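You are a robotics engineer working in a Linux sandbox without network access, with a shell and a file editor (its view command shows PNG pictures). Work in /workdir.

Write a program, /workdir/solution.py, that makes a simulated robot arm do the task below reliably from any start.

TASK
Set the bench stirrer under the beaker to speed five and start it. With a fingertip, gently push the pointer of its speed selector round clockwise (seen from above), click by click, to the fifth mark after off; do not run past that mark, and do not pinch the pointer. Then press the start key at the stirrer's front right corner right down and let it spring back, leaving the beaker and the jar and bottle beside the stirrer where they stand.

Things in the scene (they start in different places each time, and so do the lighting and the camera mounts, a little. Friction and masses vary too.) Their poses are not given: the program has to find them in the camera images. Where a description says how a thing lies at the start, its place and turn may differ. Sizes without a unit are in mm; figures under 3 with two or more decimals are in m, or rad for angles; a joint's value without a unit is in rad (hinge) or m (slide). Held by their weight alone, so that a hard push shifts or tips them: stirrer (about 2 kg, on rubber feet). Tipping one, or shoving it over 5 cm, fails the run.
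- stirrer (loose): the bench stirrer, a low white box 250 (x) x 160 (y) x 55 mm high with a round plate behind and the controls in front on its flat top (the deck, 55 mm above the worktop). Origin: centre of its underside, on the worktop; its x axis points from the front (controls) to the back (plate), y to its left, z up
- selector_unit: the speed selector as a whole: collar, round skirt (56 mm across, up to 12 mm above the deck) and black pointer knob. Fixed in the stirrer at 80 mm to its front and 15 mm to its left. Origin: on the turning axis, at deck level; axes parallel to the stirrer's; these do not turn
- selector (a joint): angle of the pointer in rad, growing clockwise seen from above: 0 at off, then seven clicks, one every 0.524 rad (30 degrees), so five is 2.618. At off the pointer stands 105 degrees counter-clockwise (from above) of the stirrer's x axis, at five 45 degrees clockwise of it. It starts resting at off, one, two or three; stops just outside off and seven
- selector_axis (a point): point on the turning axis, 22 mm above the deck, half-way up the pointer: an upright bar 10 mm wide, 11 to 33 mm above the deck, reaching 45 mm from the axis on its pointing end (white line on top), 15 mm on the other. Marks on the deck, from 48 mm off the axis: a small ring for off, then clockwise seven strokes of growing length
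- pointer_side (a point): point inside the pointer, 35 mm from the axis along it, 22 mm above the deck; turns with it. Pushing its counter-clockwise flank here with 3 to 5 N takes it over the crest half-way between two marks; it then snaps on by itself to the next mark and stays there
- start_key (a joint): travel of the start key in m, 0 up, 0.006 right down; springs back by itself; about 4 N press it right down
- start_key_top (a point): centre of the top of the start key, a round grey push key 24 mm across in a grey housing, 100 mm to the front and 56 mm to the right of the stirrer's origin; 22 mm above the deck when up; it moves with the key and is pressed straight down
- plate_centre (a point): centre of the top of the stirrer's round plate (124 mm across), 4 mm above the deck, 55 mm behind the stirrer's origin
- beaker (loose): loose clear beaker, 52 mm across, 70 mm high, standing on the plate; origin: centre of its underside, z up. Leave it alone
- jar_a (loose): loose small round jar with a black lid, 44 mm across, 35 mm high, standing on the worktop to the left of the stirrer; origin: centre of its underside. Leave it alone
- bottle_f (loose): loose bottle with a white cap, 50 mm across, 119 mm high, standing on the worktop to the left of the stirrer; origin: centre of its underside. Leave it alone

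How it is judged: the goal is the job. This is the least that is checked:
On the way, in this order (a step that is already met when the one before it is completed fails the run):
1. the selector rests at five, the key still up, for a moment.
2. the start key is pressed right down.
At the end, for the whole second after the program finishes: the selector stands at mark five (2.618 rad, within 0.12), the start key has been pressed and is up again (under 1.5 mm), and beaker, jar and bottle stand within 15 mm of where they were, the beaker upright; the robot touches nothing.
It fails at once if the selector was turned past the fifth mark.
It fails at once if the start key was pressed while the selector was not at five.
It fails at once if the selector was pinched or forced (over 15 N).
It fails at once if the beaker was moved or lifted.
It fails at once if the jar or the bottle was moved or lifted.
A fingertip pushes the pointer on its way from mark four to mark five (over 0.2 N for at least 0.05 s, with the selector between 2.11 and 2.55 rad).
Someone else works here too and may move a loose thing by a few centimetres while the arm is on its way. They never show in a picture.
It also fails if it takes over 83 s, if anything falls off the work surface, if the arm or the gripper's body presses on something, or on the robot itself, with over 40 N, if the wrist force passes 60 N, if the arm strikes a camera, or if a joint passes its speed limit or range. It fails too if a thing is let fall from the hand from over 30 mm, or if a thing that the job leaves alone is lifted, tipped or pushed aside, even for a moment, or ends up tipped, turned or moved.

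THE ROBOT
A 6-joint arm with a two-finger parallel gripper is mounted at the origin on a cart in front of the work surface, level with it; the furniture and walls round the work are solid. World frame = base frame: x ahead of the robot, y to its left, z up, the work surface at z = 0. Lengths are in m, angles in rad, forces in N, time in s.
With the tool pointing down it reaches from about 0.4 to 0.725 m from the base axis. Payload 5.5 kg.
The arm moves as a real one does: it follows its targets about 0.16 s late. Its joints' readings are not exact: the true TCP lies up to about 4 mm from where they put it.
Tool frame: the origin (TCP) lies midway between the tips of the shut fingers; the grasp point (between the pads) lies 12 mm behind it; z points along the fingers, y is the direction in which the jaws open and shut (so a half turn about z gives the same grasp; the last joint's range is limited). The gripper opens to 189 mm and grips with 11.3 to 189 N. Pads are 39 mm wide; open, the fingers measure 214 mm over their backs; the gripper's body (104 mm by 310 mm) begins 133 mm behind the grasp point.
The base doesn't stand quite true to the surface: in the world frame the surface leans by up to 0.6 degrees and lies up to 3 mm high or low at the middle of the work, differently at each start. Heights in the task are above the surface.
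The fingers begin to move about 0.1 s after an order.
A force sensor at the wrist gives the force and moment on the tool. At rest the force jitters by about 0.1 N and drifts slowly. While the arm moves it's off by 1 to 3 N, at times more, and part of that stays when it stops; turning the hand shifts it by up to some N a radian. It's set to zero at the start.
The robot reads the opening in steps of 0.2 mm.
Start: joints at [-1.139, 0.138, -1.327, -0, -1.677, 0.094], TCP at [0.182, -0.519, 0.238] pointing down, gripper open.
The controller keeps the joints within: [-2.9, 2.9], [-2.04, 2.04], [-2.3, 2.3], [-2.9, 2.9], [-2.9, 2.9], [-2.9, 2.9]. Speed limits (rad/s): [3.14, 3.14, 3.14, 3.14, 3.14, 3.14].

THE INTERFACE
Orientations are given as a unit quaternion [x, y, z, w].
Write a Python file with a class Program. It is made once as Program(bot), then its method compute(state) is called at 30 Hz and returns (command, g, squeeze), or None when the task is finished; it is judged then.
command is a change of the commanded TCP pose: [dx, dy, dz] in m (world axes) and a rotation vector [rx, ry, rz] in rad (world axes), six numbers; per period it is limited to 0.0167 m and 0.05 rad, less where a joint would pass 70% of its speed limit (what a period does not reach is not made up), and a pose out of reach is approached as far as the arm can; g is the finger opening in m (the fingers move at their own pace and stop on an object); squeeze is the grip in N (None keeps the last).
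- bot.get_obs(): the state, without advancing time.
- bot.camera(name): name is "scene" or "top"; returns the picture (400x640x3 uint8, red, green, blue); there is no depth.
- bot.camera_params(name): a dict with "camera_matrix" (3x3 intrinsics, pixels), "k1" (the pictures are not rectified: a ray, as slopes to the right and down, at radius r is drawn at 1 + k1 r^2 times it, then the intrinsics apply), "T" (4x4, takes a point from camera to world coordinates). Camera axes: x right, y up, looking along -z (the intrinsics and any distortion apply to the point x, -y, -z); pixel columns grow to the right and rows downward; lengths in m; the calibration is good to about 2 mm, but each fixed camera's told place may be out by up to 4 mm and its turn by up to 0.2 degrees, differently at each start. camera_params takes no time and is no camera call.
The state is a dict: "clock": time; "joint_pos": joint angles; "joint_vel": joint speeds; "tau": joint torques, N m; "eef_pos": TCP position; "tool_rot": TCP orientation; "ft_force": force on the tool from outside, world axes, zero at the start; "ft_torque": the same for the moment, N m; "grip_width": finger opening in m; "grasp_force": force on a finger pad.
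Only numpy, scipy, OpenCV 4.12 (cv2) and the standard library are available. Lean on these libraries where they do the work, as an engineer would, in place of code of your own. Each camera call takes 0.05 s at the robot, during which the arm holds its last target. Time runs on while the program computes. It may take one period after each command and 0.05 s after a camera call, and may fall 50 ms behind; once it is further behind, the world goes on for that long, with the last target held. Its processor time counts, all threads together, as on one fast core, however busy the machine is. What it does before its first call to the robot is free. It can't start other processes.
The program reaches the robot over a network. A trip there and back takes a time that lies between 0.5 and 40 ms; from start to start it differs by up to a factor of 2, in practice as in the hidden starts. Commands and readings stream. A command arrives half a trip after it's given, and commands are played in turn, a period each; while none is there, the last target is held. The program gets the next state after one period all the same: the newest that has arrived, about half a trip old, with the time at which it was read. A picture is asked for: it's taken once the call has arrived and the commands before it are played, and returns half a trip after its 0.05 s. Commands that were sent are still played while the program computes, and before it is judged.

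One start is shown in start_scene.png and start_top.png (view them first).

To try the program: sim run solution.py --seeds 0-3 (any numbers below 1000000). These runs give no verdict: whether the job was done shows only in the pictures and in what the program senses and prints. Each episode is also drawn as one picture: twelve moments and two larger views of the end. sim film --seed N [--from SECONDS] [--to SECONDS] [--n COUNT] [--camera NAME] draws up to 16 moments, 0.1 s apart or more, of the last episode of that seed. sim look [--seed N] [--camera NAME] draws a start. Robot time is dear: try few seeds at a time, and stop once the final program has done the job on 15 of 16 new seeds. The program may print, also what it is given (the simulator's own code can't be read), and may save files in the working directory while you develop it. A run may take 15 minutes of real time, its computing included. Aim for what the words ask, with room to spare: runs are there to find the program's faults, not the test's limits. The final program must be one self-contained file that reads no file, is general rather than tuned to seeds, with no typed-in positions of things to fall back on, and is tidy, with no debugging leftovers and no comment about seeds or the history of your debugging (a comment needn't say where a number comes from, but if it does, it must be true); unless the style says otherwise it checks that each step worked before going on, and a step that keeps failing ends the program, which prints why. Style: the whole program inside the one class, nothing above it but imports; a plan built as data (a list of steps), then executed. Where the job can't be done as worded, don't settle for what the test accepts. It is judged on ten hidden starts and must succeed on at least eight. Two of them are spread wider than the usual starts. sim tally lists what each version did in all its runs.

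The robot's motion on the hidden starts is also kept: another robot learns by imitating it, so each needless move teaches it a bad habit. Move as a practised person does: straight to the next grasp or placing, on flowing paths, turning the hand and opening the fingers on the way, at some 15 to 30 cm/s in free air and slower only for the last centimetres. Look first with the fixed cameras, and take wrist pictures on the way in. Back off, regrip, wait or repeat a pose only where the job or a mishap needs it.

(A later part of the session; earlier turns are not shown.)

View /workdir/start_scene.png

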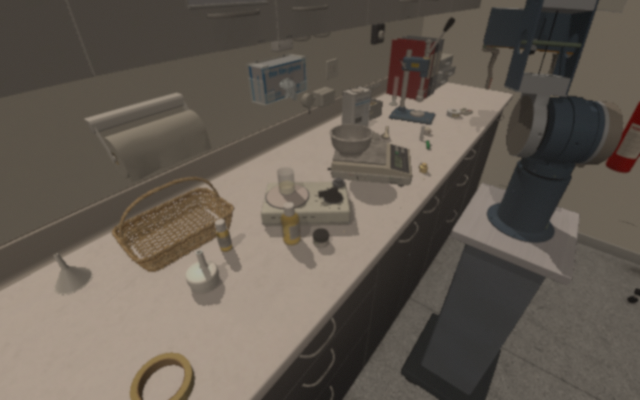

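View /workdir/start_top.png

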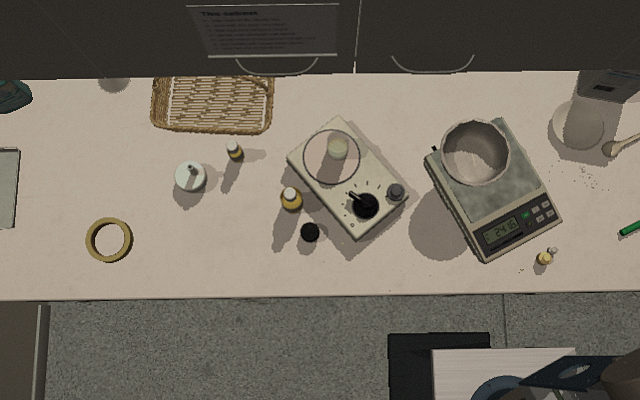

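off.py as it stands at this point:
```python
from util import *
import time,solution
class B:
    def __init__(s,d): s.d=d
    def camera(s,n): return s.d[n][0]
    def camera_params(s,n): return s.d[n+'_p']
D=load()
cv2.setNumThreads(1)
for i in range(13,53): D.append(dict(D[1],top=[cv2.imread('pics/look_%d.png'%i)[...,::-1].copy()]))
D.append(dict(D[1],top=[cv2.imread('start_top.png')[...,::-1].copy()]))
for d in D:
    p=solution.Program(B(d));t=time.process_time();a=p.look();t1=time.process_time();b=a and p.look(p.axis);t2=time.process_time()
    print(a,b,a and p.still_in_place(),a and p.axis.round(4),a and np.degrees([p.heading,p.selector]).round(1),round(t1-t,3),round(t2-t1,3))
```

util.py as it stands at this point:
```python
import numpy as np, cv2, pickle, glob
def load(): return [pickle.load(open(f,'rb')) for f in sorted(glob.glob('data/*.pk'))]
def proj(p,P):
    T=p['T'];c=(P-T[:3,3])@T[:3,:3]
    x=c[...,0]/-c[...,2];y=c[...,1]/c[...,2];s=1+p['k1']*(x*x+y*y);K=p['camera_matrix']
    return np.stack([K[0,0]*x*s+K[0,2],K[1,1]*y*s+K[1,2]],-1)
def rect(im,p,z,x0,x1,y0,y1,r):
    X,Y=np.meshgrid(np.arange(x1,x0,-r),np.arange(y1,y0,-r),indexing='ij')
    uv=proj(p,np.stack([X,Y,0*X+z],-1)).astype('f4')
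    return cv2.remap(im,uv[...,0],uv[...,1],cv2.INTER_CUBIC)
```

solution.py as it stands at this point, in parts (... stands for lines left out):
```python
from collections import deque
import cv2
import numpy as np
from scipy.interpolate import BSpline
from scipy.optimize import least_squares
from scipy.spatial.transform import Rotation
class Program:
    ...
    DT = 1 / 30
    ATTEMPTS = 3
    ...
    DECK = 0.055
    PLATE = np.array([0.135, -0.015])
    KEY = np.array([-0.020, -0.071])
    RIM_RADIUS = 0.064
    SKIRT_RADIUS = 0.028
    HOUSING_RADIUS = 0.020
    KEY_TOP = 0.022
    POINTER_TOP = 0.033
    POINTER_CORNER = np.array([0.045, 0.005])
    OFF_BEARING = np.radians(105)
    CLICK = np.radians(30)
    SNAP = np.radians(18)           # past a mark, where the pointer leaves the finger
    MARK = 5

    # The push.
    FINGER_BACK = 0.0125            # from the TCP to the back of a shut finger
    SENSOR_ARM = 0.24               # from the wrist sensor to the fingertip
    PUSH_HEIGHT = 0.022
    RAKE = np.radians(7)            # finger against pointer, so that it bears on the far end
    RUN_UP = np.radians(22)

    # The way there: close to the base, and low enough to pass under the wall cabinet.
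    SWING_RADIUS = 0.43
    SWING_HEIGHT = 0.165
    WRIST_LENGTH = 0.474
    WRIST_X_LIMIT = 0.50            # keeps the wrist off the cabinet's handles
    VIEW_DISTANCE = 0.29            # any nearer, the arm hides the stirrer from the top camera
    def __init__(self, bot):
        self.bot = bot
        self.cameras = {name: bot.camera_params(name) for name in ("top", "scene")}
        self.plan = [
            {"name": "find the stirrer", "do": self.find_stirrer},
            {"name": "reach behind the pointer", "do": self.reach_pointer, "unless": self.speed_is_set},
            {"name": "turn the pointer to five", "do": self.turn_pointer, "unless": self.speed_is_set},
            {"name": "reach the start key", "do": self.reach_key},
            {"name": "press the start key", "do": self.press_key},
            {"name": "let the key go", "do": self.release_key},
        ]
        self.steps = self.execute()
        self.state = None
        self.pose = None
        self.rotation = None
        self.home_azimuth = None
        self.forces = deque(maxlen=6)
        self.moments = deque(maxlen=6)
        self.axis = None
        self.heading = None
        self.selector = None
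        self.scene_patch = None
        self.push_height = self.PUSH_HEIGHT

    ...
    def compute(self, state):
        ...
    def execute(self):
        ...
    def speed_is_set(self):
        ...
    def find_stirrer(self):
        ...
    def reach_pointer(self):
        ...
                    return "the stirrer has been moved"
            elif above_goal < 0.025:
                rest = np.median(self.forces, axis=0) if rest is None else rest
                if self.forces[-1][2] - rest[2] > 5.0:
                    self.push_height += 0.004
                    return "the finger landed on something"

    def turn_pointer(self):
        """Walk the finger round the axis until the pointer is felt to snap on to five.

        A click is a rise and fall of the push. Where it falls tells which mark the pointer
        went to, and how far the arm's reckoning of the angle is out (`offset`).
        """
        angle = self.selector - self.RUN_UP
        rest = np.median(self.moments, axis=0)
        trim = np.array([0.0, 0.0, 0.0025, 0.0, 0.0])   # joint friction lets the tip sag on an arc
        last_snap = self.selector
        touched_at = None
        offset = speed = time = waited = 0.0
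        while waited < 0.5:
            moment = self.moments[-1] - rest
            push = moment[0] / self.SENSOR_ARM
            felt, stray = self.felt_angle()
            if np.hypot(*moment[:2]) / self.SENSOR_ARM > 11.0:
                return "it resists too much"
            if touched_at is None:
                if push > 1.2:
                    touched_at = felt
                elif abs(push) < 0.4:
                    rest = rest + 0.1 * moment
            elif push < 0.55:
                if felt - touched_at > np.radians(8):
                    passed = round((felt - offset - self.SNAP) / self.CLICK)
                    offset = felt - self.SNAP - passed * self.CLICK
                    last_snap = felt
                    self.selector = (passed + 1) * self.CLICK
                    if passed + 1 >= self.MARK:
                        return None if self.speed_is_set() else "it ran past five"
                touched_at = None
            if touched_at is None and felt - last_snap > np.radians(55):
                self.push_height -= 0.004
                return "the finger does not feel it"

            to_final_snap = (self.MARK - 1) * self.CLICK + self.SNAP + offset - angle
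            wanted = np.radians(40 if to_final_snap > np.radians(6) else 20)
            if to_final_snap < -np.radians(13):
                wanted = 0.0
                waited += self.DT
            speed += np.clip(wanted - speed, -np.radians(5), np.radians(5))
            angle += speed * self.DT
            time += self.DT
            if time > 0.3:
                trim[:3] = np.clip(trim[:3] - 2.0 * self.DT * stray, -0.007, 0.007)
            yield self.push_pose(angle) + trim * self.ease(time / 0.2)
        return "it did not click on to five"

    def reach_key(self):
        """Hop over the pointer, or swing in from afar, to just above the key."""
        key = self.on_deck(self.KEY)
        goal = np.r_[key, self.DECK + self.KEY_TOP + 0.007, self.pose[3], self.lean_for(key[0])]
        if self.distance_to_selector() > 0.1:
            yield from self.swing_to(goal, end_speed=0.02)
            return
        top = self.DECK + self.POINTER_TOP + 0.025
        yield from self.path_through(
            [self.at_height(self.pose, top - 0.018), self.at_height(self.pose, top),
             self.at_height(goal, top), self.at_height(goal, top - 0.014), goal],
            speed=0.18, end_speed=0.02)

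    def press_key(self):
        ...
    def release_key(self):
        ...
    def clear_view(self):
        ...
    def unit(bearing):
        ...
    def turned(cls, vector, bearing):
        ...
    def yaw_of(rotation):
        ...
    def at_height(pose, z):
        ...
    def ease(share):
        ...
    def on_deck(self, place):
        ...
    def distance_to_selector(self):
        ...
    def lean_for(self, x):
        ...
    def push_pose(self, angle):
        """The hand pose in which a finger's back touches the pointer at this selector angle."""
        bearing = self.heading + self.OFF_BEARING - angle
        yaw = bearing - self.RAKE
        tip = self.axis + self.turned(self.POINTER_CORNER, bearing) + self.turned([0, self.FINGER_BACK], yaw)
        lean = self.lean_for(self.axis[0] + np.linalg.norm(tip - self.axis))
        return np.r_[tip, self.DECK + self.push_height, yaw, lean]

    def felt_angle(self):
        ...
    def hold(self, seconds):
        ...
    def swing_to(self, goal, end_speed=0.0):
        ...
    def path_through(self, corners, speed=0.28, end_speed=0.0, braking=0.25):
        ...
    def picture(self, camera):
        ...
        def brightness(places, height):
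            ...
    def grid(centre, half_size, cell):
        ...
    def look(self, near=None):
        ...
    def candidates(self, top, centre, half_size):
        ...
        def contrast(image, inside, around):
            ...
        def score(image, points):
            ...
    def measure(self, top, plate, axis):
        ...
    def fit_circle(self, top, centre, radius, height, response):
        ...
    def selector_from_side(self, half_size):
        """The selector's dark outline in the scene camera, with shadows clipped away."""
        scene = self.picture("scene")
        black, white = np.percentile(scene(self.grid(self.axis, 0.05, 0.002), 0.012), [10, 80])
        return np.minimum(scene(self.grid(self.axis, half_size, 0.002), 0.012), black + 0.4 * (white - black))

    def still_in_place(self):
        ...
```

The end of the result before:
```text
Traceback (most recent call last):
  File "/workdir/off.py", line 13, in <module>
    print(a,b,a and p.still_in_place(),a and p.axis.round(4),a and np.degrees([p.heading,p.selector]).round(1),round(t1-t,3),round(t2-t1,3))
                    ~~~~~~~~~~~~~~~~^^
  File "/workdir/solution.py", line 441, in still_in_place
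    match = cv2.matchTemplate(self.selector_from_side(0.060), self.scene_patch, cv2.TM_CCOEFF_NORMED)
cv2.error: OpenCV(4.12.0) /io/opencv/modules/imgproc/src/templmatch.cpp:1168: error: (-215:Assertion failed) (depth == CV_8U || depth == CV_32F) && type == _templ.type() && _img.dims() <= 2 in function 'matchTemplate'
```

```bash
cd /workdir; python3 - <<'E'
s=open('solution.py').read()
s=s.replace("""        return np.minimum(scene(self.grid(self.axis, half_size, 0.002), 0.012), black + 0.4 * (white - black))
""","""        ceiling = float(black + 0.4 * (white - black))
        return np.minimum(scene(self.grid(self.axis, half_size, 0.002), 0.012), ceiling)
""")
open('solution.py','w').write(s)
E
OMP_NUM_THREADS=1 python3 off.py
```

```text
True True True [0.4327 0.2961] [21.9 32. ] 0.256 0.055
True True True [0.4179 0.3923] [-7.1 61. ] 0.155 0.042
True True True [0.4547 0.3473] [-7.8 61. ] 0.155 0.044
True True True [0.3371 0.422 ] [10.3 61. ] 0.155 0.042
True True True [0.4178 0.3976] [18.6 62. ] 0.151 0.041
True True True [0.4516 0.3635] [-4.5 91. ] 0.153 0.041
True True True [0.3936 0.4347] [-8.5 31. ] 0.156 0.041
True True True [0.4469 0.3259] [21. 62.] 0.151 0.042
True True True [0.3825 0.3117] [ 0.7 91. ] 0.152 0.042
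True True True [0.4448 0.3515] [22.9 62. ] 0.151 0.041
True True True [0.4562 0.4249] [-11.3  74. ] 0.15 0.045
True True True [0.3833 0.4274] [-7.7 90. ] 0.154 0.041
True True True [0.4542 0.3335] [-14.1  61. ] 0.155 0.042
True True True [0.4238 0.3234] [-5.6 12. ] 0.152 0.041
True True True [0.4645 0.4678] [-26.4  60. ] 0.152 0.042
True True True [0.4176 0.3601] [-0.1 32. ] 0.151 0.042
True True True [0.3783 0.3997] [ 8.9 17. ] 0.151 0.04
True True True [0.3492 0.3592] [15.4  1. ] 0.15 0.042
True True True [0.4594 0.3636] [-5.5 32. ] 0.15 0.042
True True True [0.4497 0.3318] [ 5. 61.] 0.15 0.045
True True True [0.448  0.2875] [23.9 33. ] 0.152 0.041
True True True [0.4128 0.2976] [ 4.3 32. ] 0.153 0.041
True True True [0.5122 0.4082] [-24.6  32. ] 0.15 0.04
True True True [0.4139 0.3221] [-1.8 17. ] 0.149 0.04
True True True [0.4066 0.4447] [ 2.6 62. ] 0.15 0.041
True True True [0.4511 0.392 ] [-5.2 61. ] 0.149 0.042
True True True [0.3722 0.3757] [-29.4  90. ] 0.149 0.041
True True True [0.3649 0.4297] [-1.4 91. ] 0.151 0.042
True True True [0.481  0.3538] [-7.3  2. ] 0.151 0.041
True True True [0.443 0.302] [29.8 92. ] 0.149 0.04
True True True [0.4083 0.3249] [24.6 61. ] 0.15 0.042
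True True True [0.4737 0.4039] [-18.5  30. ] 0.151 0.041
True True True [0.431  0.4581] [-13.5  61. ] 0.151 0.041
True True True [0.5092 0.4491] [-16.6  21. ] 0.151 0.041
True True True [0.4688 0.4084] [22.1  0. ] 0.151 0.041
True True True [0.4473 0.3909] [ 8.6 33. ] 0.151 0.043
True True True [0.4703 0.458 ] [-16.7  60. ] 0.15 0.042
True True True [0.4655 0.4062] [ 8.4 32. ] 0.15 0.042
True True True [0.4297 0.3271] [-2.2 62. ] 0.154 0.04
True True True [0.4394 0.4175] [3.8 0. ] 0.149 0.04
True True True [0.4042 0.4599] [22.3 73. ] 0.149 0.041
True True True [0.3948 0.3038] [37.9 41. ] 0.15 0.038
True True True [0.4287 0.4257] [29.5  0. ] 0.148 0.039
True True True [0.4639 0.3117] [40.3 32. ] 0.147 0.039
True True True [0.4713 0.387 ] [-14.4  32. ] 0.149 0.04
True True True [0.4932 0.3129] [-6.7  3. ] 0.153 0.041
True True True [0.472  0.3583] [-3.5 32. ] 0.151 0.039
True True True [0.4911 0.3629] [21. 33.] 0.148 0.041
True True True [0.4107 0.2852] [20.4 45. ] 0.149 0.04
True True True [0.4056 0.3285] [10.2 61. ] 0.151 0.044
True True True [0.451  0.3393] [12. 31.] 0.148 0.039
True True True [0.4245 0.3101] [23.5 31. ] 0.148 0.041
True True True [0.4041 0.3394] [ 7.5 91. ] 0.148 0.04
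True True True [0.3682 0.4605] [-18.  90.] 0.151 0.041
True True True [0.4709 0.2988] [39.4 91. ] 0.149 0.04
```

```bash
cd /workdir; mkdir -p old; mv logs/* old/; cat > plot.py <<'E'
from util import *
import sys,os
from scipy.spatial.transform import Rotation as Rot
fs=sorted(glob.glob('logs/*.pk'),key=os.path.getmtime)[-int(sys.argv[1]):];rows=[]
for f in fs:
    d=pickle.load(open(f,'rb'));L=d['L'];T=[l for l in L if l[0]=='turn_pointer']
    im=np.full((260,1300,3),255,'u1')
    def pl(x,y,c): cv2.polylines(im,[np.c_[x,y].astype('i4')],False,c,1,cv2.LINE_AA)
    for v in(-4,0,4): pl([0,1300],[130-v*15]*2,(200,200,200))
    if T:
        a=np.degrees([l[4][0] for l in T]);M=np.array([l[3] for l in T]);M=(M-M[0])/.24;S=np.array([l[4][1] for l in T])*1e3
        for k in range(6): pl([(30*k+25)*4.5]*2,[0,260],(200,200,200))
        x=(a+25)*4.5;pl(x,130-M[:,0]*15,(0,0,255));pl(x,130-M[:,1]*15,(0,160,0));pl(x,130-S[:,2]*15,(255,0,0))
        sn=[round(np.degrees(T[i][4][0])%30,1) for i in range(1,len(T)) if T[i][5]!=T[i-1][5]]
        H=[l for l in L if l[0]=='reach_key'];c=np.degrees(d['f'][1]+np.radians(98)-T[-1][1][3])
        print(f,'snaps',sn,'last',round(a[-1],1),'cmd',round(c,1),'z',S[8:,2].min().round(1),S[8:,2].max().round(1),'xy',np.hypot(*S[:,:2].T).max().round(1),'F',np.hypot(*M[:,:2].T).max().round(1),end=' ')
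    K=[l for l in L if l[0]=='press_key']
    if K:
        z=np.array([l[2]['eef_pos'][2] for l in K]);F=np.array([l[2]['ft_force'][2] for l in K]);print('key bottom err %.1f'%(z[-1]*1e3-71),end='')
    print()
    t=np.array([l[2]['clock'] for l in L]);P=np.array([l[2]['eef_pos'] for l in L]);v=np.linalg.norm(np.diff(P,axis=0),axis=1)/np.maximum(np.diff(t),1e-3)
    x=820+t*30;pl(x[1:],250-v*700,(0,0,0));pl(x,250-P[:,2]*900,(255,0,0));pl(x,250-np.array([l[2]['ft_force'][2] for l in L])*8,(0,0,255))
    cv2.putText(im,f,(5,15),0,.5,0)
    u=proj(d['P']['scene'],np.r_[d['f'][0],.07]).astype(int);e=cv2.resize(d['I'][-1][2][u[1]-30:u[1]+22,u[0]-26:u[0]+26,::-1],(260,260),interpolation=cv2.INTER_CUBIC)
    for k in(4,5,6):
        b=d['f'][1]+np.radians(105-30*k);w=(proj(d['P']['scene'],np.r_[d['f'][0]+.045*np.array([np.cos(b),np.sin(b)]),.088])-u+[26.5,30.5])*5;cv2.circle(e,tuple(w.astype(int).tolist()),2,(0,255,0) if k==5 else(0,0,255),-1)
    rows.append(np.hstack([im,e]))
cv2.imwrite('m.png',np.vstack(rows))
E
cat solution.py devtail.py > dev.py; sim run dev.py --seeds 10-13; python3 plot.py 4
```

View /workdir/m.png

```text
seed 10: ran (12.38 s, 0.09 s of it while the program computed)
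  peaks (forces smoothed over 0.04 s; joint_speed as a share of its limit): {'wrist_N': 14.28, 'joint_speed': 0.22}
  printed:
     find_stirrer t=0.00
      look True t=0.00 [0.4565 0.4252] [-11.4  75. ]
     reach_pointer t=0.00
      look True t=3.08 [0.4565 0.4255] [-11.5  75. ]
      scene 1.00 (12, 12) [0.474 0.448 0.151]
     turn_pointer t=5.38
     reach_key t=7.88
     press_key t=9.01
     release_key t=10.04
    The stirrer is set to five and started.
seed 11: ran (12.42 s, 0.1 s of it while the program computed)
  peaks (forces smoothed over 0.04 s; joint_speed as a share of its limit): {'wrist_N': 14.54, 'joint_speed': 0.21}
  printed:
     find_stirrer t=0.00
      look True t=0.00 [0.4542 0.3337] [-14.2  61. ]
     reach_pointer t=0.00
      look True t=2.72 [0.4546 0.334 ] [-14.4  61. ]
      scene 1.00 (12, 12) [0.463 0.359 0.151]
     turn_pointer t=5.05
     reach_key t=7.65
     press_key t=8.82
     release_key t=10.08
    The stirrer is set to five and started.
seed 12: ran (11.99 s, 0.1 s of it while the program computed)
  peaks (forces smoothed over 0.04 s; joint_speed as a share of its limit): {'wrist_N': 14.79, 'joint_speed': 0.21}
  printed:
     find_stirrer t=0.00
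      look True t=0.00 [0.3833 0.4274] [-7.7 90. ]
     reach_pointer t=0.00
      look True t=3.06 [0.3833 0.4273] [-7.7 90. ]
      scene 0.98 (12, 13) [0.412 0.446 0.149]
     turn_pointer t=5.32
     reach_key t=7.45
     press_key t=8.58
     release_key t=9.65
    The stirrer is set to five and started.
seed 13: ran (13.78 s, 0.09 s of it while the program computed)
  peaks (forces smoothed over 0.04 s; joint_speed as a share of its limit): {'wrist_N': 15.26, 'joint_speed': 0.21}
  printed:
     find_stirrer t=0.00
      look True t=0.00 [0.4237 0.3235] [-5.6 12. ]
     reach_pointer t=0.00
      look True t=2.74 [0.4237 0.3234] [-5.6 12. ]
      scene 0.97 (13, 12) [0.392 0.339 0.151]
     turn_pointer t=5.08
     reach_key t=9.21
     press_key t=10.34
     release_key t=11.44
    The stirrer is set to five and started.
seed 10 drawn, picture: /workdir/pics/film_19_10.png
seed 11 drawn, picture: /workdir/pics/film_19_11.png
seed 12 drawn, picture: /workdir/pics/film_19_12.png
seed 13 drawn, picture: /workdir/pics/film_19_13.png
4 run
logs/0.3833_0.4273.pk snaps [np.float64(23.9)] last 139.4 cmd 144.3 z -1.2 1.3 xy 2.4 F 4.6 key bottom err 0.0
logs/0.4565_0.4255.pk snaps [np.float64(24.7)] last 139.6 cmd 144.7 z -2.1 1.7 xy 3.5 F 8.5 key bottom err 1.2
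logs/0.4546_0.3340.pk snaps [np.float64(22.7), np.float64(18.4)] last 130.1 cmd 136.7 z -1.9 1.8 xy 3.6 F 5.5 key bottom err -3.1
logs/0.4237_0.3234.pk snaps [np.float64(21.4), np.float64(23.3), np.float64(23.6)] last 141.1 cmd 145.7 z -1.8 1.8 xy 3.6 F 5.2 key bottom err -0.3
```

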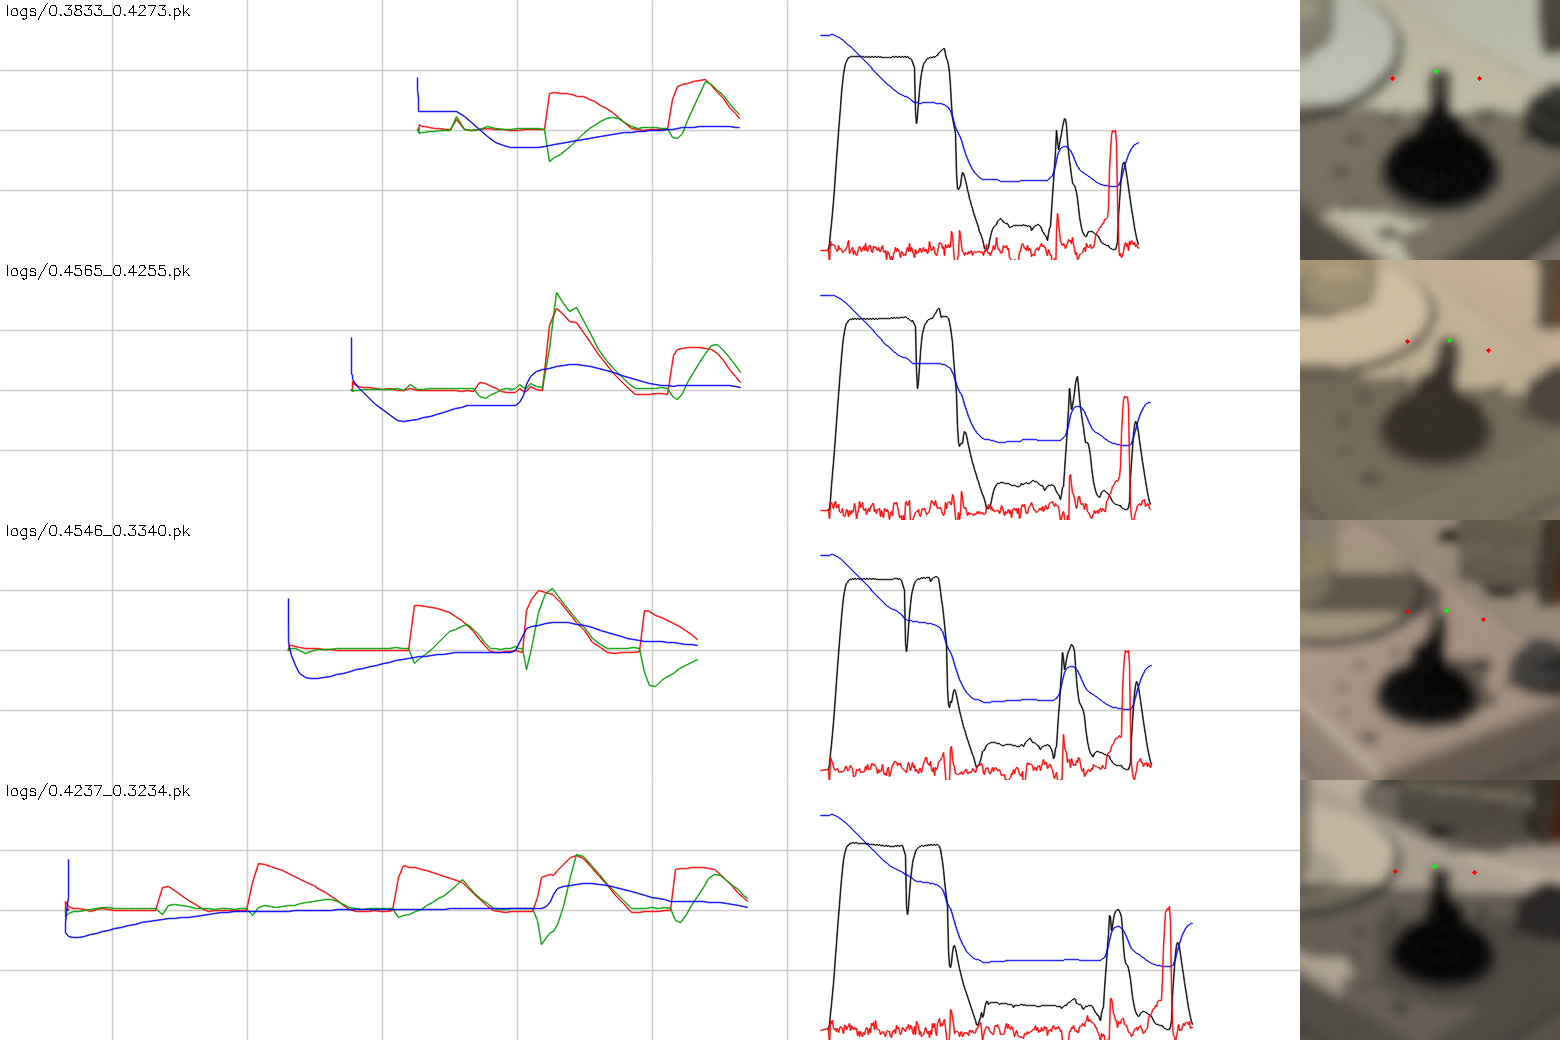

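```bash
cd /workdir; python3 - <<'E'
s=open('solution.py').read()
s=s.replace("FINGER_BACK = 0.0125            # from the TCP to the back of a shut finger","FINGER_BACK = 0.011             # from the TCP to the back of a shut fingertip")
s=s.replace("RAKE = np.radians(7) ","RAKE = np.radians(4) ")
s=s.replace("""        tip = self.axis + self.turned(self.POINTER_CORNER, bearing) + self.turned([0, self.FINGER_BACK], yaw)
        lean = self.lean_for(self.axis[0] + np.linalg.norm(tip - self.axis))
""","""        # Tucked in while passing the bottle, then further out, where the push is lighter.
        outward = 0.0045 * self.ease((angle - self.CLICK) / (2 * self.CLICK))
        tip = (self.axis + self.turned(self.POINTER_CORNER, bearing)
               + self.turned([outward, self.FINGER_BACK], yaw))
        lean = self.lean_for(self.axis[0] + 0.052)
""")
open('solution.py','w').write(s)
s=open('plot.py').read()
s=s.replace("np.radians(98)","np.radians(101)").replace("round(np.degrees(T[i][4][0])%30,1)","round(float(np.degrees(T[i][4][0])%30),1)")
open('plot.py','w').write(s)
E
cat solution.py devtail.py > dev.py; sim run dev.py --seeds 100-107 | grep -v -e '^     [a-z_]* t=' -e printed -e drawn; python3 plot.py 8
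```

View /workdir/m.png

```text
seed 100: ran (12.44 s, 0.07 s of it while the program computed)
  peaks (forces smoothed over 0.04 s; joint_speed as a share of its limit): {'wrist_N': 14.36, 'joint_speed': 0.22}
      look True t=0.00 [0.4638 0.4314] [-31.8  60. ]
      look True t=3.04 [0.4641 0.4318] [-32.  60.]
      scene 0.99 (12, 11) [0.486 0.448 0.151]
    The stirrer is set to five and started.
seed 101: ran (13.37 s, 0.11 s of it while the program computed)
  peaks (forces smoothed over 0.04 s; joint_speed as a share of its limit): {'wrist_N': 14.93, 'joint_speed': 0.21}
      look True t=0.00 [0.4133 0.3411] [-3.2 31. ]
      look True t=2.83 [0.4133 0.3411] [-3.2 31. ]
      scene 1.00 (12, 12) [0.395 0.363 0.152]
    The stirrer is set to five and started.
seed 102: ran (14.21 s, 0.11 s of it while the program computed)
  peaks (forces smoothed over 0.04 s; joint_speed as a share of its limit): {'wrist_N': 14.95, 'joint_speed': 0.21}
      look True t=0.00 [0.365  0.4088] [ 7.6 17. ]
      look True t=3.10 [0.365  0.4087] [ 7.6 17. ]
      scene 0.94 (12, 12) [0.333 0.419 0.152]
    The stirrer is set to five and started.
seed 103: ran (14.56 s, 0.11 s of it while the program computed)
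  peaks (forces smoothed over 0.04 s; joint_speed as a share of its limit): {'wrist_N': 16.43, 'joint_speed': 0.22}
      look True t=0.00 [0.3526 0.3392] [15.7  1. ]
      look True t=2.92 [0.3527 0.3391] [15.7  1. ]
      scene 0.98 (12, 12) [0.315 0.334 0.153]
    The stirrer is set to five and started.
seed 104: ran (13.29 s, 0.07 s of it while the program computed)
  peaks (forces smoothed over 0.04 s; joint_speed as a share of its limit): {'wrist_N': 15.63, 'joint_speed': 0.21}
      look True t=0.00 [0.437  0.3586] [ 0.3 32. ]
      look True t=2.88 [0.437  0.3587] [ 0.3 32. ]
      scene 0.99 (12, 12) [0.414 0.379 0.152]
    The stirrer is set to five and started.
seed 105: ran (12.43 s, 0.05 s of it while the program computed)
  peaks (forces smoothed over 0.04 s; joint_speed as a share of its limit): {'wrist_N': 15.95, 'joint_speed': 0.21}
      look True t=0.00 [0.4311 0.3382] [ 3.4 61. ]
      look True t=2.70 [0.4311 0.3381] [ 3.4 61. ]
      scene 0.99 (12, 12) [0.43  0.363 0.151]
    The stirrer is set to five and started.
seed 106: ran (13.05 s)
  peaks (forces smoothed over 0.04 s; joint_speed as a share of its limit): {'wrist_N': 13.36, 'joint_speed': 0.22}
      look True t=0.00 [0.445  0.2496] [23.5 31. ]
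      look True t=2.43 [0.445  0.2497] [23.5 31. ]
      scene 1.00 (12, 12) [0.408 0.26  0.151]
    The stirrer is set to five and started.
seed 107: ran (13.08 s, 0.1 s of it while the program computed)
  peaks (forces smoothed over 0.04 s; joint_speed as a share of its limit): {'wrist_N': 13.61, 'joint_speed': 0.21}
      look True t=0.00 [0.417  0.2829] [ 8.1 32. ]
      look True t=2.60 [0.417  0.2829] [ 8.2 32. ]
      scene 0.99 (12, 12) [0.392 0.302 0.151]
    The stirrer is set to five and started.
8 run
logs/0.3650_0.4087.pk snaps [15.7, 20.4, 24.5] last 142.9 cmd 147.3 z -1.8 1.8 xy 3.5 F 5.3 key bottom err -2.5
logs/0.4133_0.3411.pk snaps [18.9, 19.7, 21.0] last 136.8 cmd 142.0 z -1.8 1.8 xy 3.6 F 4.2 key bottom err -2.8
logs/0.3527_0.3391.pk snaps [13.9, 22.1, 0.6, 2.1] last 145.8 cmd 151.3 z -1.9 2.1 xy 4.5 F 7.0 key bottom err -3.6
logs/0.4641_0.4318.pk snaps [10.2, 7.8] last 122.9 cmd 128.3 z -2.2 1.6 xy 3.3 F 7.2 key bottom err -0.9
logs/0.4370_0.3587.pk snaps [26.7, 23.4, 20.4] last 134.0 cmd 139.7 z -1.8 1.6 xy 3.3 F 3.6 key bottom err -1.4
logs/0.4450_0.2497.pk snaps [21.0, 19.7, 19.0] last 133.2 cmd 140.7 z -1.8 1.0 xy 4.1 F 3.2 key bottom err -1.8
logs/0.4311_0.3381.pk snaps [28.3, 29.8] last 145.6 cmd 150.7 z -1.8 1.9 xy 3.5 F 7.1 key bottom err 2.5
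logs/0.4170_0.2829.pk snaps [15.7, 15.4, 15.4] last 133.7 cmd 138.3 z -1.8 2.0 xy 3.8 F 5.7 key bottom err -0.1
```

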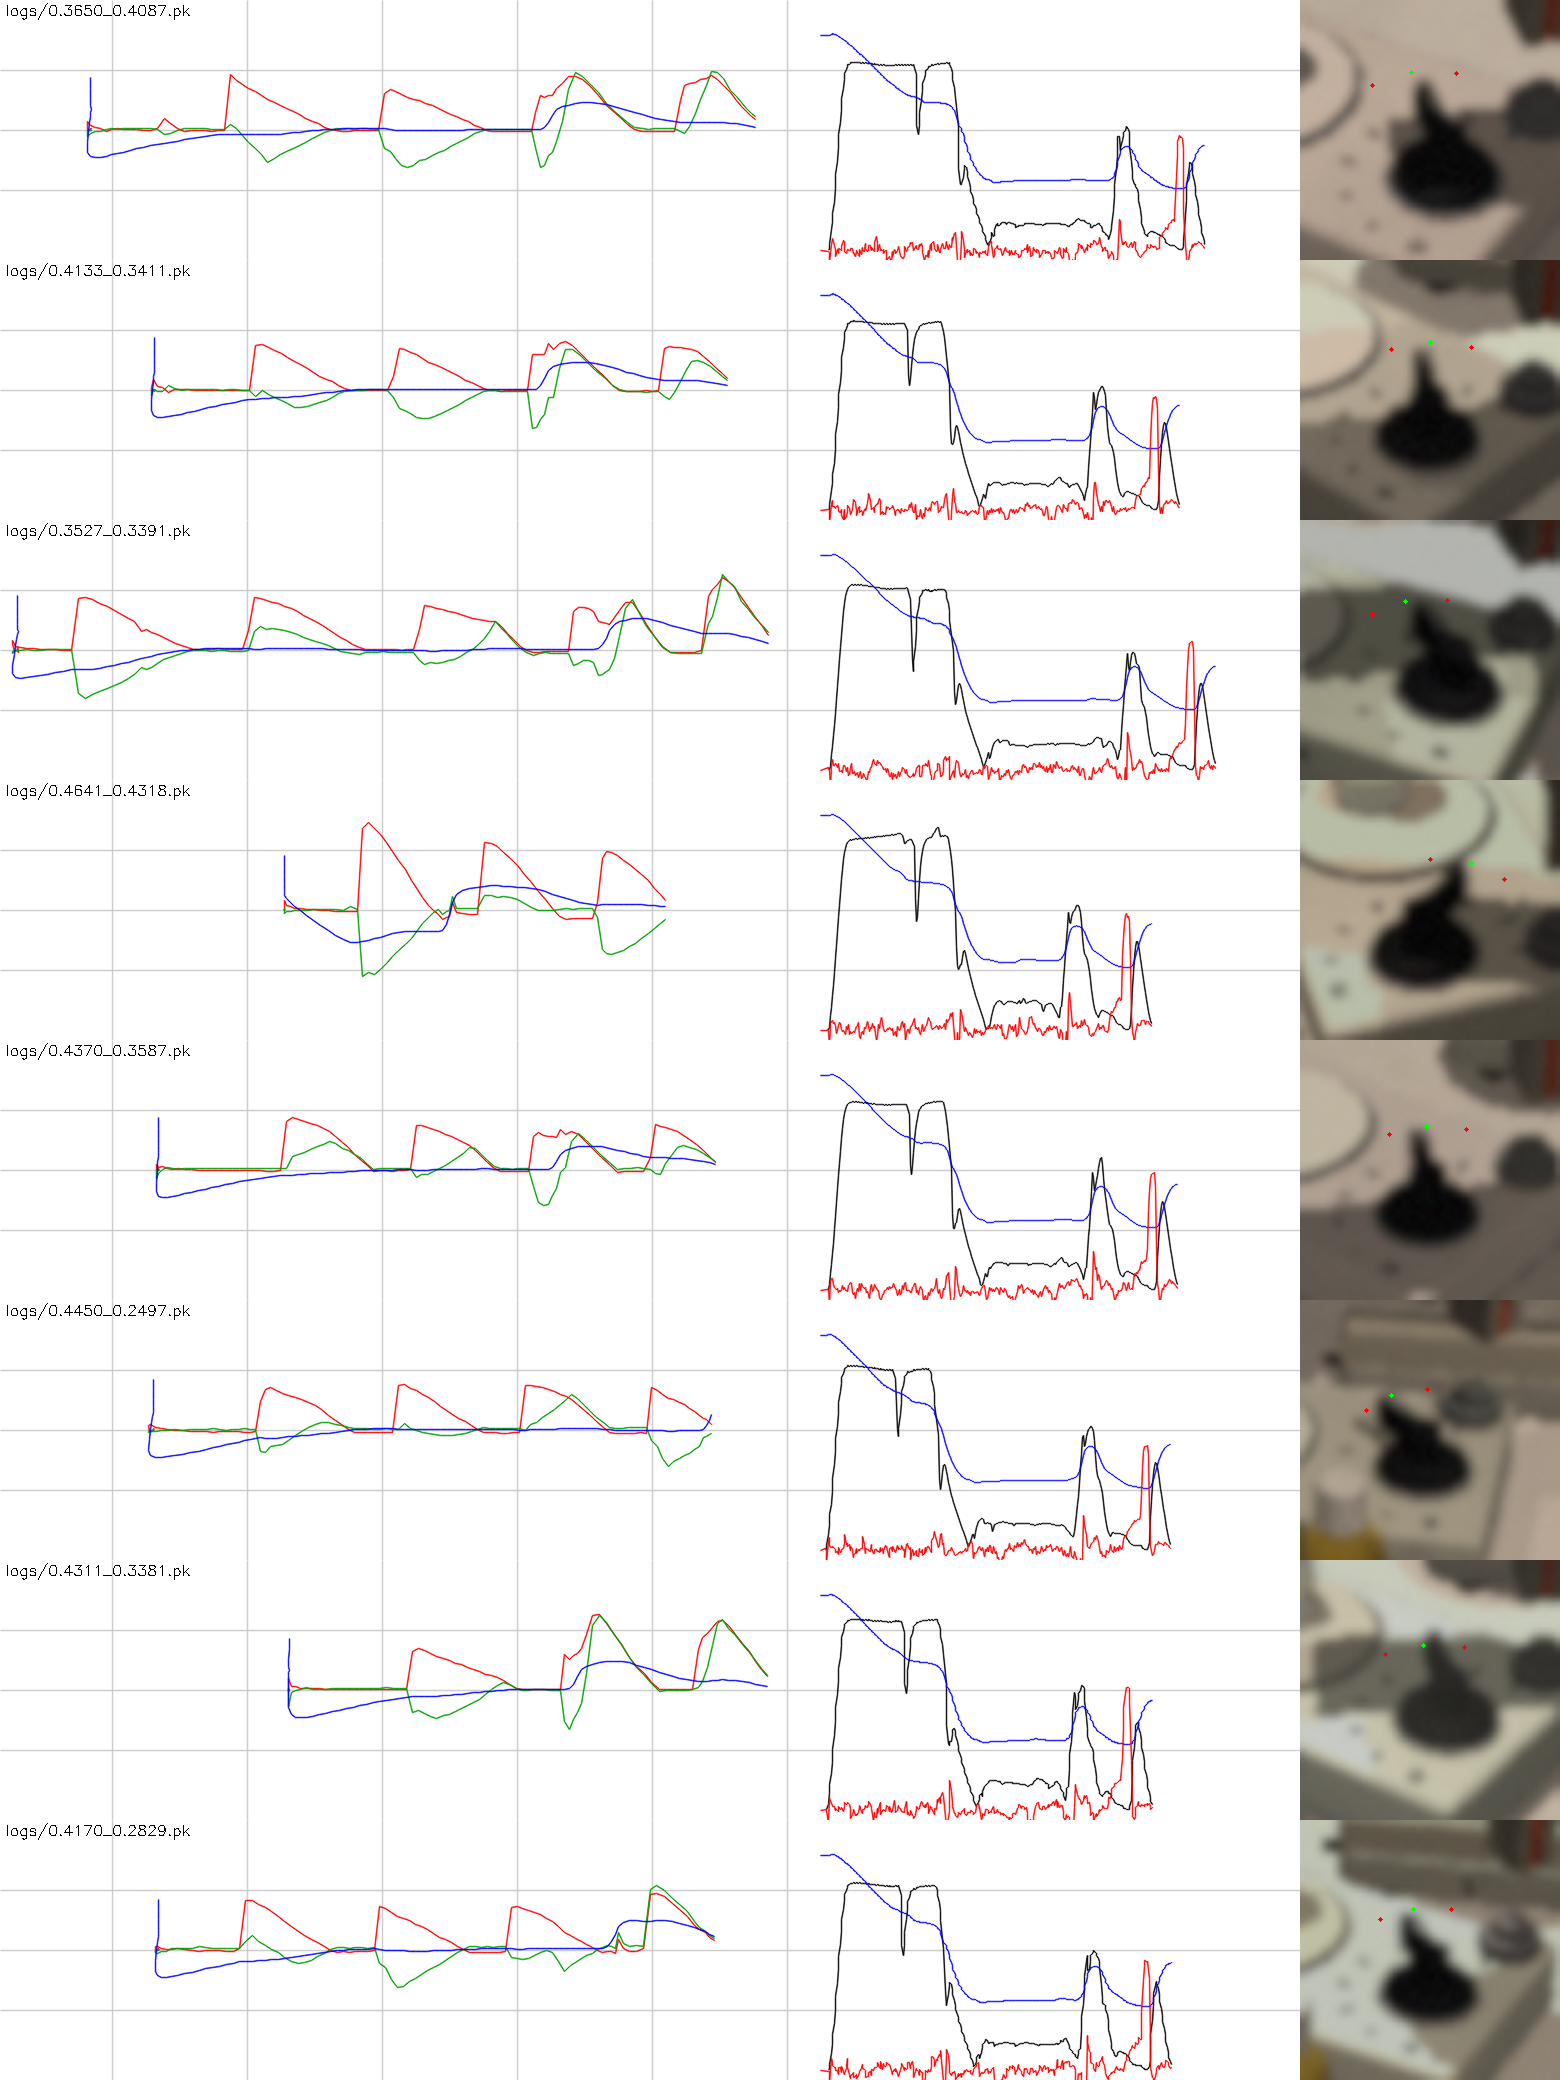

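```bash
cd /workdir; cat > err.py <<'E'
from util import *
import os,solution
from scipy.optimize import least_squares
Pr=solution.Program
fs=sorted(glob.glob('logs/*.pk'),key=os.path.getmtime)
ims=[];OUT=[]
for n,f in enumerate(fs):
    d=pickle.load(open(f,'rb'));L=d['L'];T=[l for l in L if l[0]=='turn_pointer'];ax,hd=d['f']
    from scipy.spatial.transform import Rotation as Rot
    M=np.array([l[3] for l in T]);M=(M-M[0])[:,0]/.24;a=np.degrees([l[4][0] for l in T])
    on=[i for i in range(1,len(T)) if M[i]>1.2>=M[i-1] and M[i:i+9].min()>.6]
    obs=[]
    for k,i in enumerate(on[::-1]):
        st=T[i][2];st0=T[i-1][2];obs.append((np.radians(120-30*k),(st['eef_pos'][:2]+st0['eef_pos'][:2])/2,Pr.yaw_of(Rot.from_quat(st['tool_rot']))+.01))
    def gap(e,h):
        r=[]
        for th,p,y in obs:
            b=hd+np.radians(105)-th;c=ax+e/1e3+Pr.turned([.045,.005],b)
            g1=(p-c)@Pr.unit(y+np.pi/2)-h
            g2=(p+Pr.turned([-.0195,-h],y)-c)@Pr.unit(b+np.pi/2)
            r.append(min(g1,g2)*1e3)
        return np.array(r)
    s=least_squares(lambda e:np.r_[gap(e,.0115),e*.08],[0,0])
    K=[l for l in L if l[0]=='press_key'];dz=K[-1][2]['eef_pos'][2]*1e3-71
    im=[i for i in d['I'] if i[0]=='scene'];g=cv2.cvtColor(im[0][2],cv2.COLOR_RGB2GRAY).astype('f4');p=d['P']['scene']
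    OUT.append((f,s.x,dz))
    print(f,len(obs),'e',s.x.round(1),'dz %.1f'%dz,gap(s.x,.0115).round(1))
    st=im[1][1];u=proj(p,np.r_[ax,.11]).astype(int);e=cv2.resize(im[1][2][u[1]-40:u[1]+30,u[0]-35:u[0]+35,::-1],(420,420),interpolation=cv2.INTER_CUBIC)
    def dr(P,c):
        for w in (proj(p,P)-u+[35.5,40.5])*6: cv2.circle(e,tuple(w.astype(int).tolist()),1,c,-1)
    A=np.linspace(0,6.28,30);dr(np.c_[ax+.028*Pr.unit(A),0*A+.065],(0,0,255));dr(np.c_[ax+s.x/1e3+.028*Pr.unit(A),0*A+.065+dz/1e3],(0,255,0))
    ims.append(e)
pickle.dump(OUT,open('err.pk','wb'))
ims=ims[-12:]
cv2.imwrite('m.png',np.vstack([np.hstack(ims[i:i+4]) for i in range(0,12,4)]))
E
python3 err.py
```

View /workdir/m.png

```text
logs/0.3833_0.4273.pk 2 e [ 2.7 -4.2] dz 0.0 [ 0.  -0.1]
logs/0.4565_0.4255.pk 2 e [ 2.2 -4.2] dz 1.2 [ 0.  -0.1]
logs/0.4546_0.3340.pk 3 e [ 7.4 -1.7] dz -3.1 [-0.   0.1 -0.1]
logs/0.4237_0.3234.pk 4 e [-1.7 -2.2] dz -0.3 [ 0.3 -0.3 -0.1  0.2]
logs/0.3650_0.4087.pk 4 e [-3.4 -4.3] dz -2.5 [ 0.4 -0.5  0.   0.2]
logs/0.4133_0.3411.pk 4 e [ 0.6 -2.6] dz -2.8 [ 0.1  0.1 -0.4  0.3]
logs/0.3527_0.3391.pk 5 e [-0.4 -9.8] dz -3.6 [ 0.2 -0.1 -0.2  0.   0.2]
logs/0.4641_0.4318.pk 3 e [4.9 4.2] dz -0.9 [ 0.  0. -0.]
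logs/0.4370_0.3587.pk 4 e [ 6.1 -2.5] dz -1.4 [-0.2  0.4 -0.3  0. ]
logs/0.4450_0.2497.pk 4 e [2.7 0.1] dz -1.8 [ 0.2  0.  -0.4  0.3]
logs/0.4311_0.3381.pk 3 e [-1.8 -7.9] dz 2.5 [ 0.1 -0.3  0.1]
logs/0.4170_0.2829.pk 4 e [-0.2  0.8] dz -0.1 [-0.2  0.3 -0.1 -0. ]
```

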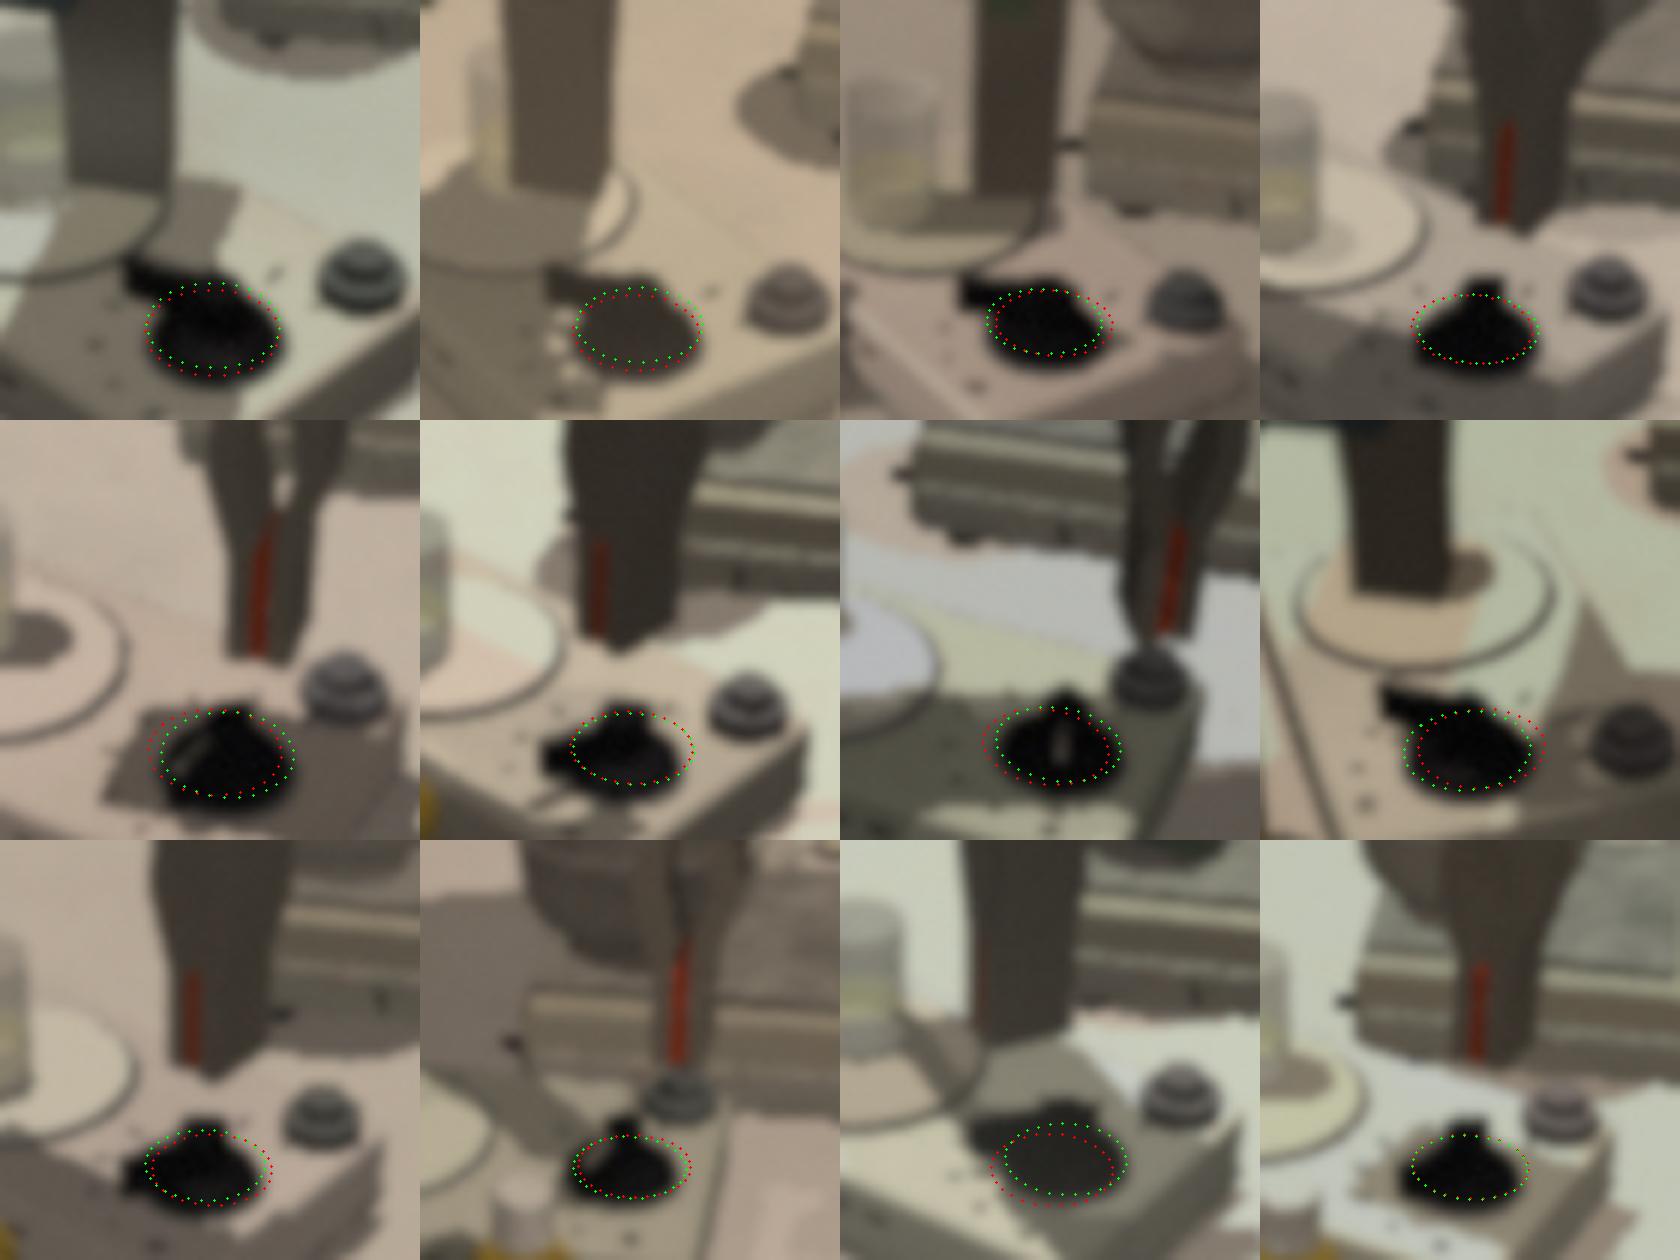

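```bash
cd /workdir; python3 - <<'E'
s=open('solution.py').read()
a=s.index("    def turn_pointer");b=s.index("    def reach_key")
s=s[:a]+'''    def turn_pointer(self):
        """Walk the finger round the axis, counting clicks, until the pointer snaps on to five.

        A click is a rise and fall of the push over some 17 degrees. A pointer that was left
        hanging on a crest drops on to its next mark at a brief touch, which is not counted.
        """
        mark = int(np.ceil((self.selector - np.radians(7)) / self.CLICK))
        next_touch = mark * self.CLICK
        touched_at = None
        angle = self.selector - self.RUN_UP
        rest = np.median(self.moments, axis=0)
        trim = np.array([0.0, 0.0, 0.0025, 0.0, 0.0])   # joint friction lets the tip sag on an arc
        speed = time = waited = 0.0
        while waited < 0.5:
            moment = self.moments[-1] - rest
            push = moment[0] / self.SENSOR_ARM
            felt, stray = self.felt_angle()
            if np.hypot(*moment[:2]) / self.SENSOR_ARM > 12.0:
                return "it resists too much"
            if touched_at is None:
                if felt > next_touch + np.radians(21):
                    self.push_height -= 0.004
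                    return "the finger does not feel it"
                if push > 1.2:
                    touched_at = felt
                elif abs(push) < 0.4:
                    rest = rest + 0.1 * moment
            elif push < 0.55:
                if felt - touched_at > np.radians(10):
                    mark += 1
                    next_touch = touched_at + self.CLICK
                    self.selector = mark * self.CLICK
                    if mark >= self.MARK:
                        return None
                touched_at = None

            wanted = np.radians(40)
            if mark >= self.MARK - 1 and touched_at is not None:
                wanted = np.radians(20)
                if angle - touched_at > np.radians(28):
                    wanted = 0.0
                    waited += self.DT
            speed += np.clip(wanted - speed, -np.radians(5), np.radians(5))
            angle += speed * self.DT
            time += self.DT
            if time > 0.3:
                trim[:3] = np.clip(trim[:3] - 2.0 * self.DT * stray, -0.007, 0.007)
            yield self.push_pose(angle) + trim * self.ease(time / 0.2)
        return "it did not click on to five"

'''+s[b:]
s=s.replace("    SNAP = np.radians(18)           # past a mark, where the pointer leaves the finger\n","")
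s=s.replace("RUN_UP = np.radians(22)","RUN_UP = np.radians(32)         # how far behind the pointer the finger comes down")
open('solution.py','w').write(s)
E
cat > diff.py <<'E'
from util import *
import os,sys
fs=sorted(glob.glob('logs/*.pk'),key=os.path.getmtime)[-12:];ims=[]
for f in fs:
    d=pickle.load(open(f,'rb'));T=[i[2] for i in d['I'] if i[0]=='top'];S=[i[2] for i in d['I'] if i[0]!='top']
    mix=lambda a,b:np.dstack([a[...,1],b[...,1],b[...,1]])
    ims.append(np.hstack([mix(T[0],T[1])[70:300,200:450],mix(S[0],S[-1])[100:330,200:450]]))
cv2.imwrite('m.png',np.vstack([np.hstack(ims[i:i+3]) for i in range(0,12,3)]))
E
python3 diff.py; sim tally
```

View /workdir/m.png

```text
version 1, grab.py: 14 runs, on seeds 0-13; peak wrist force 0 N, highest fall 0 mm, largest shift of a thing to be left alone 0 mm
version 2, explore.py: 1 runs, on seeds 0; peak wrist force 24 N, highest fall 0 mm, largest shift of a thing to be left alone 0 mm
version 3, dev.py: 4 runs, on seeds 10-13; peak wrist force 15 N, highest fall 0 mm, largest shift of a thing to be left alone 0 mm
version 4, dev.py: 8 runs, on seeds 100-107; peak wrist force 16 N, highest fall 0 mm, largest shift of a thing to be left alone 0 mm
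The program as it stands hasn't run.
```

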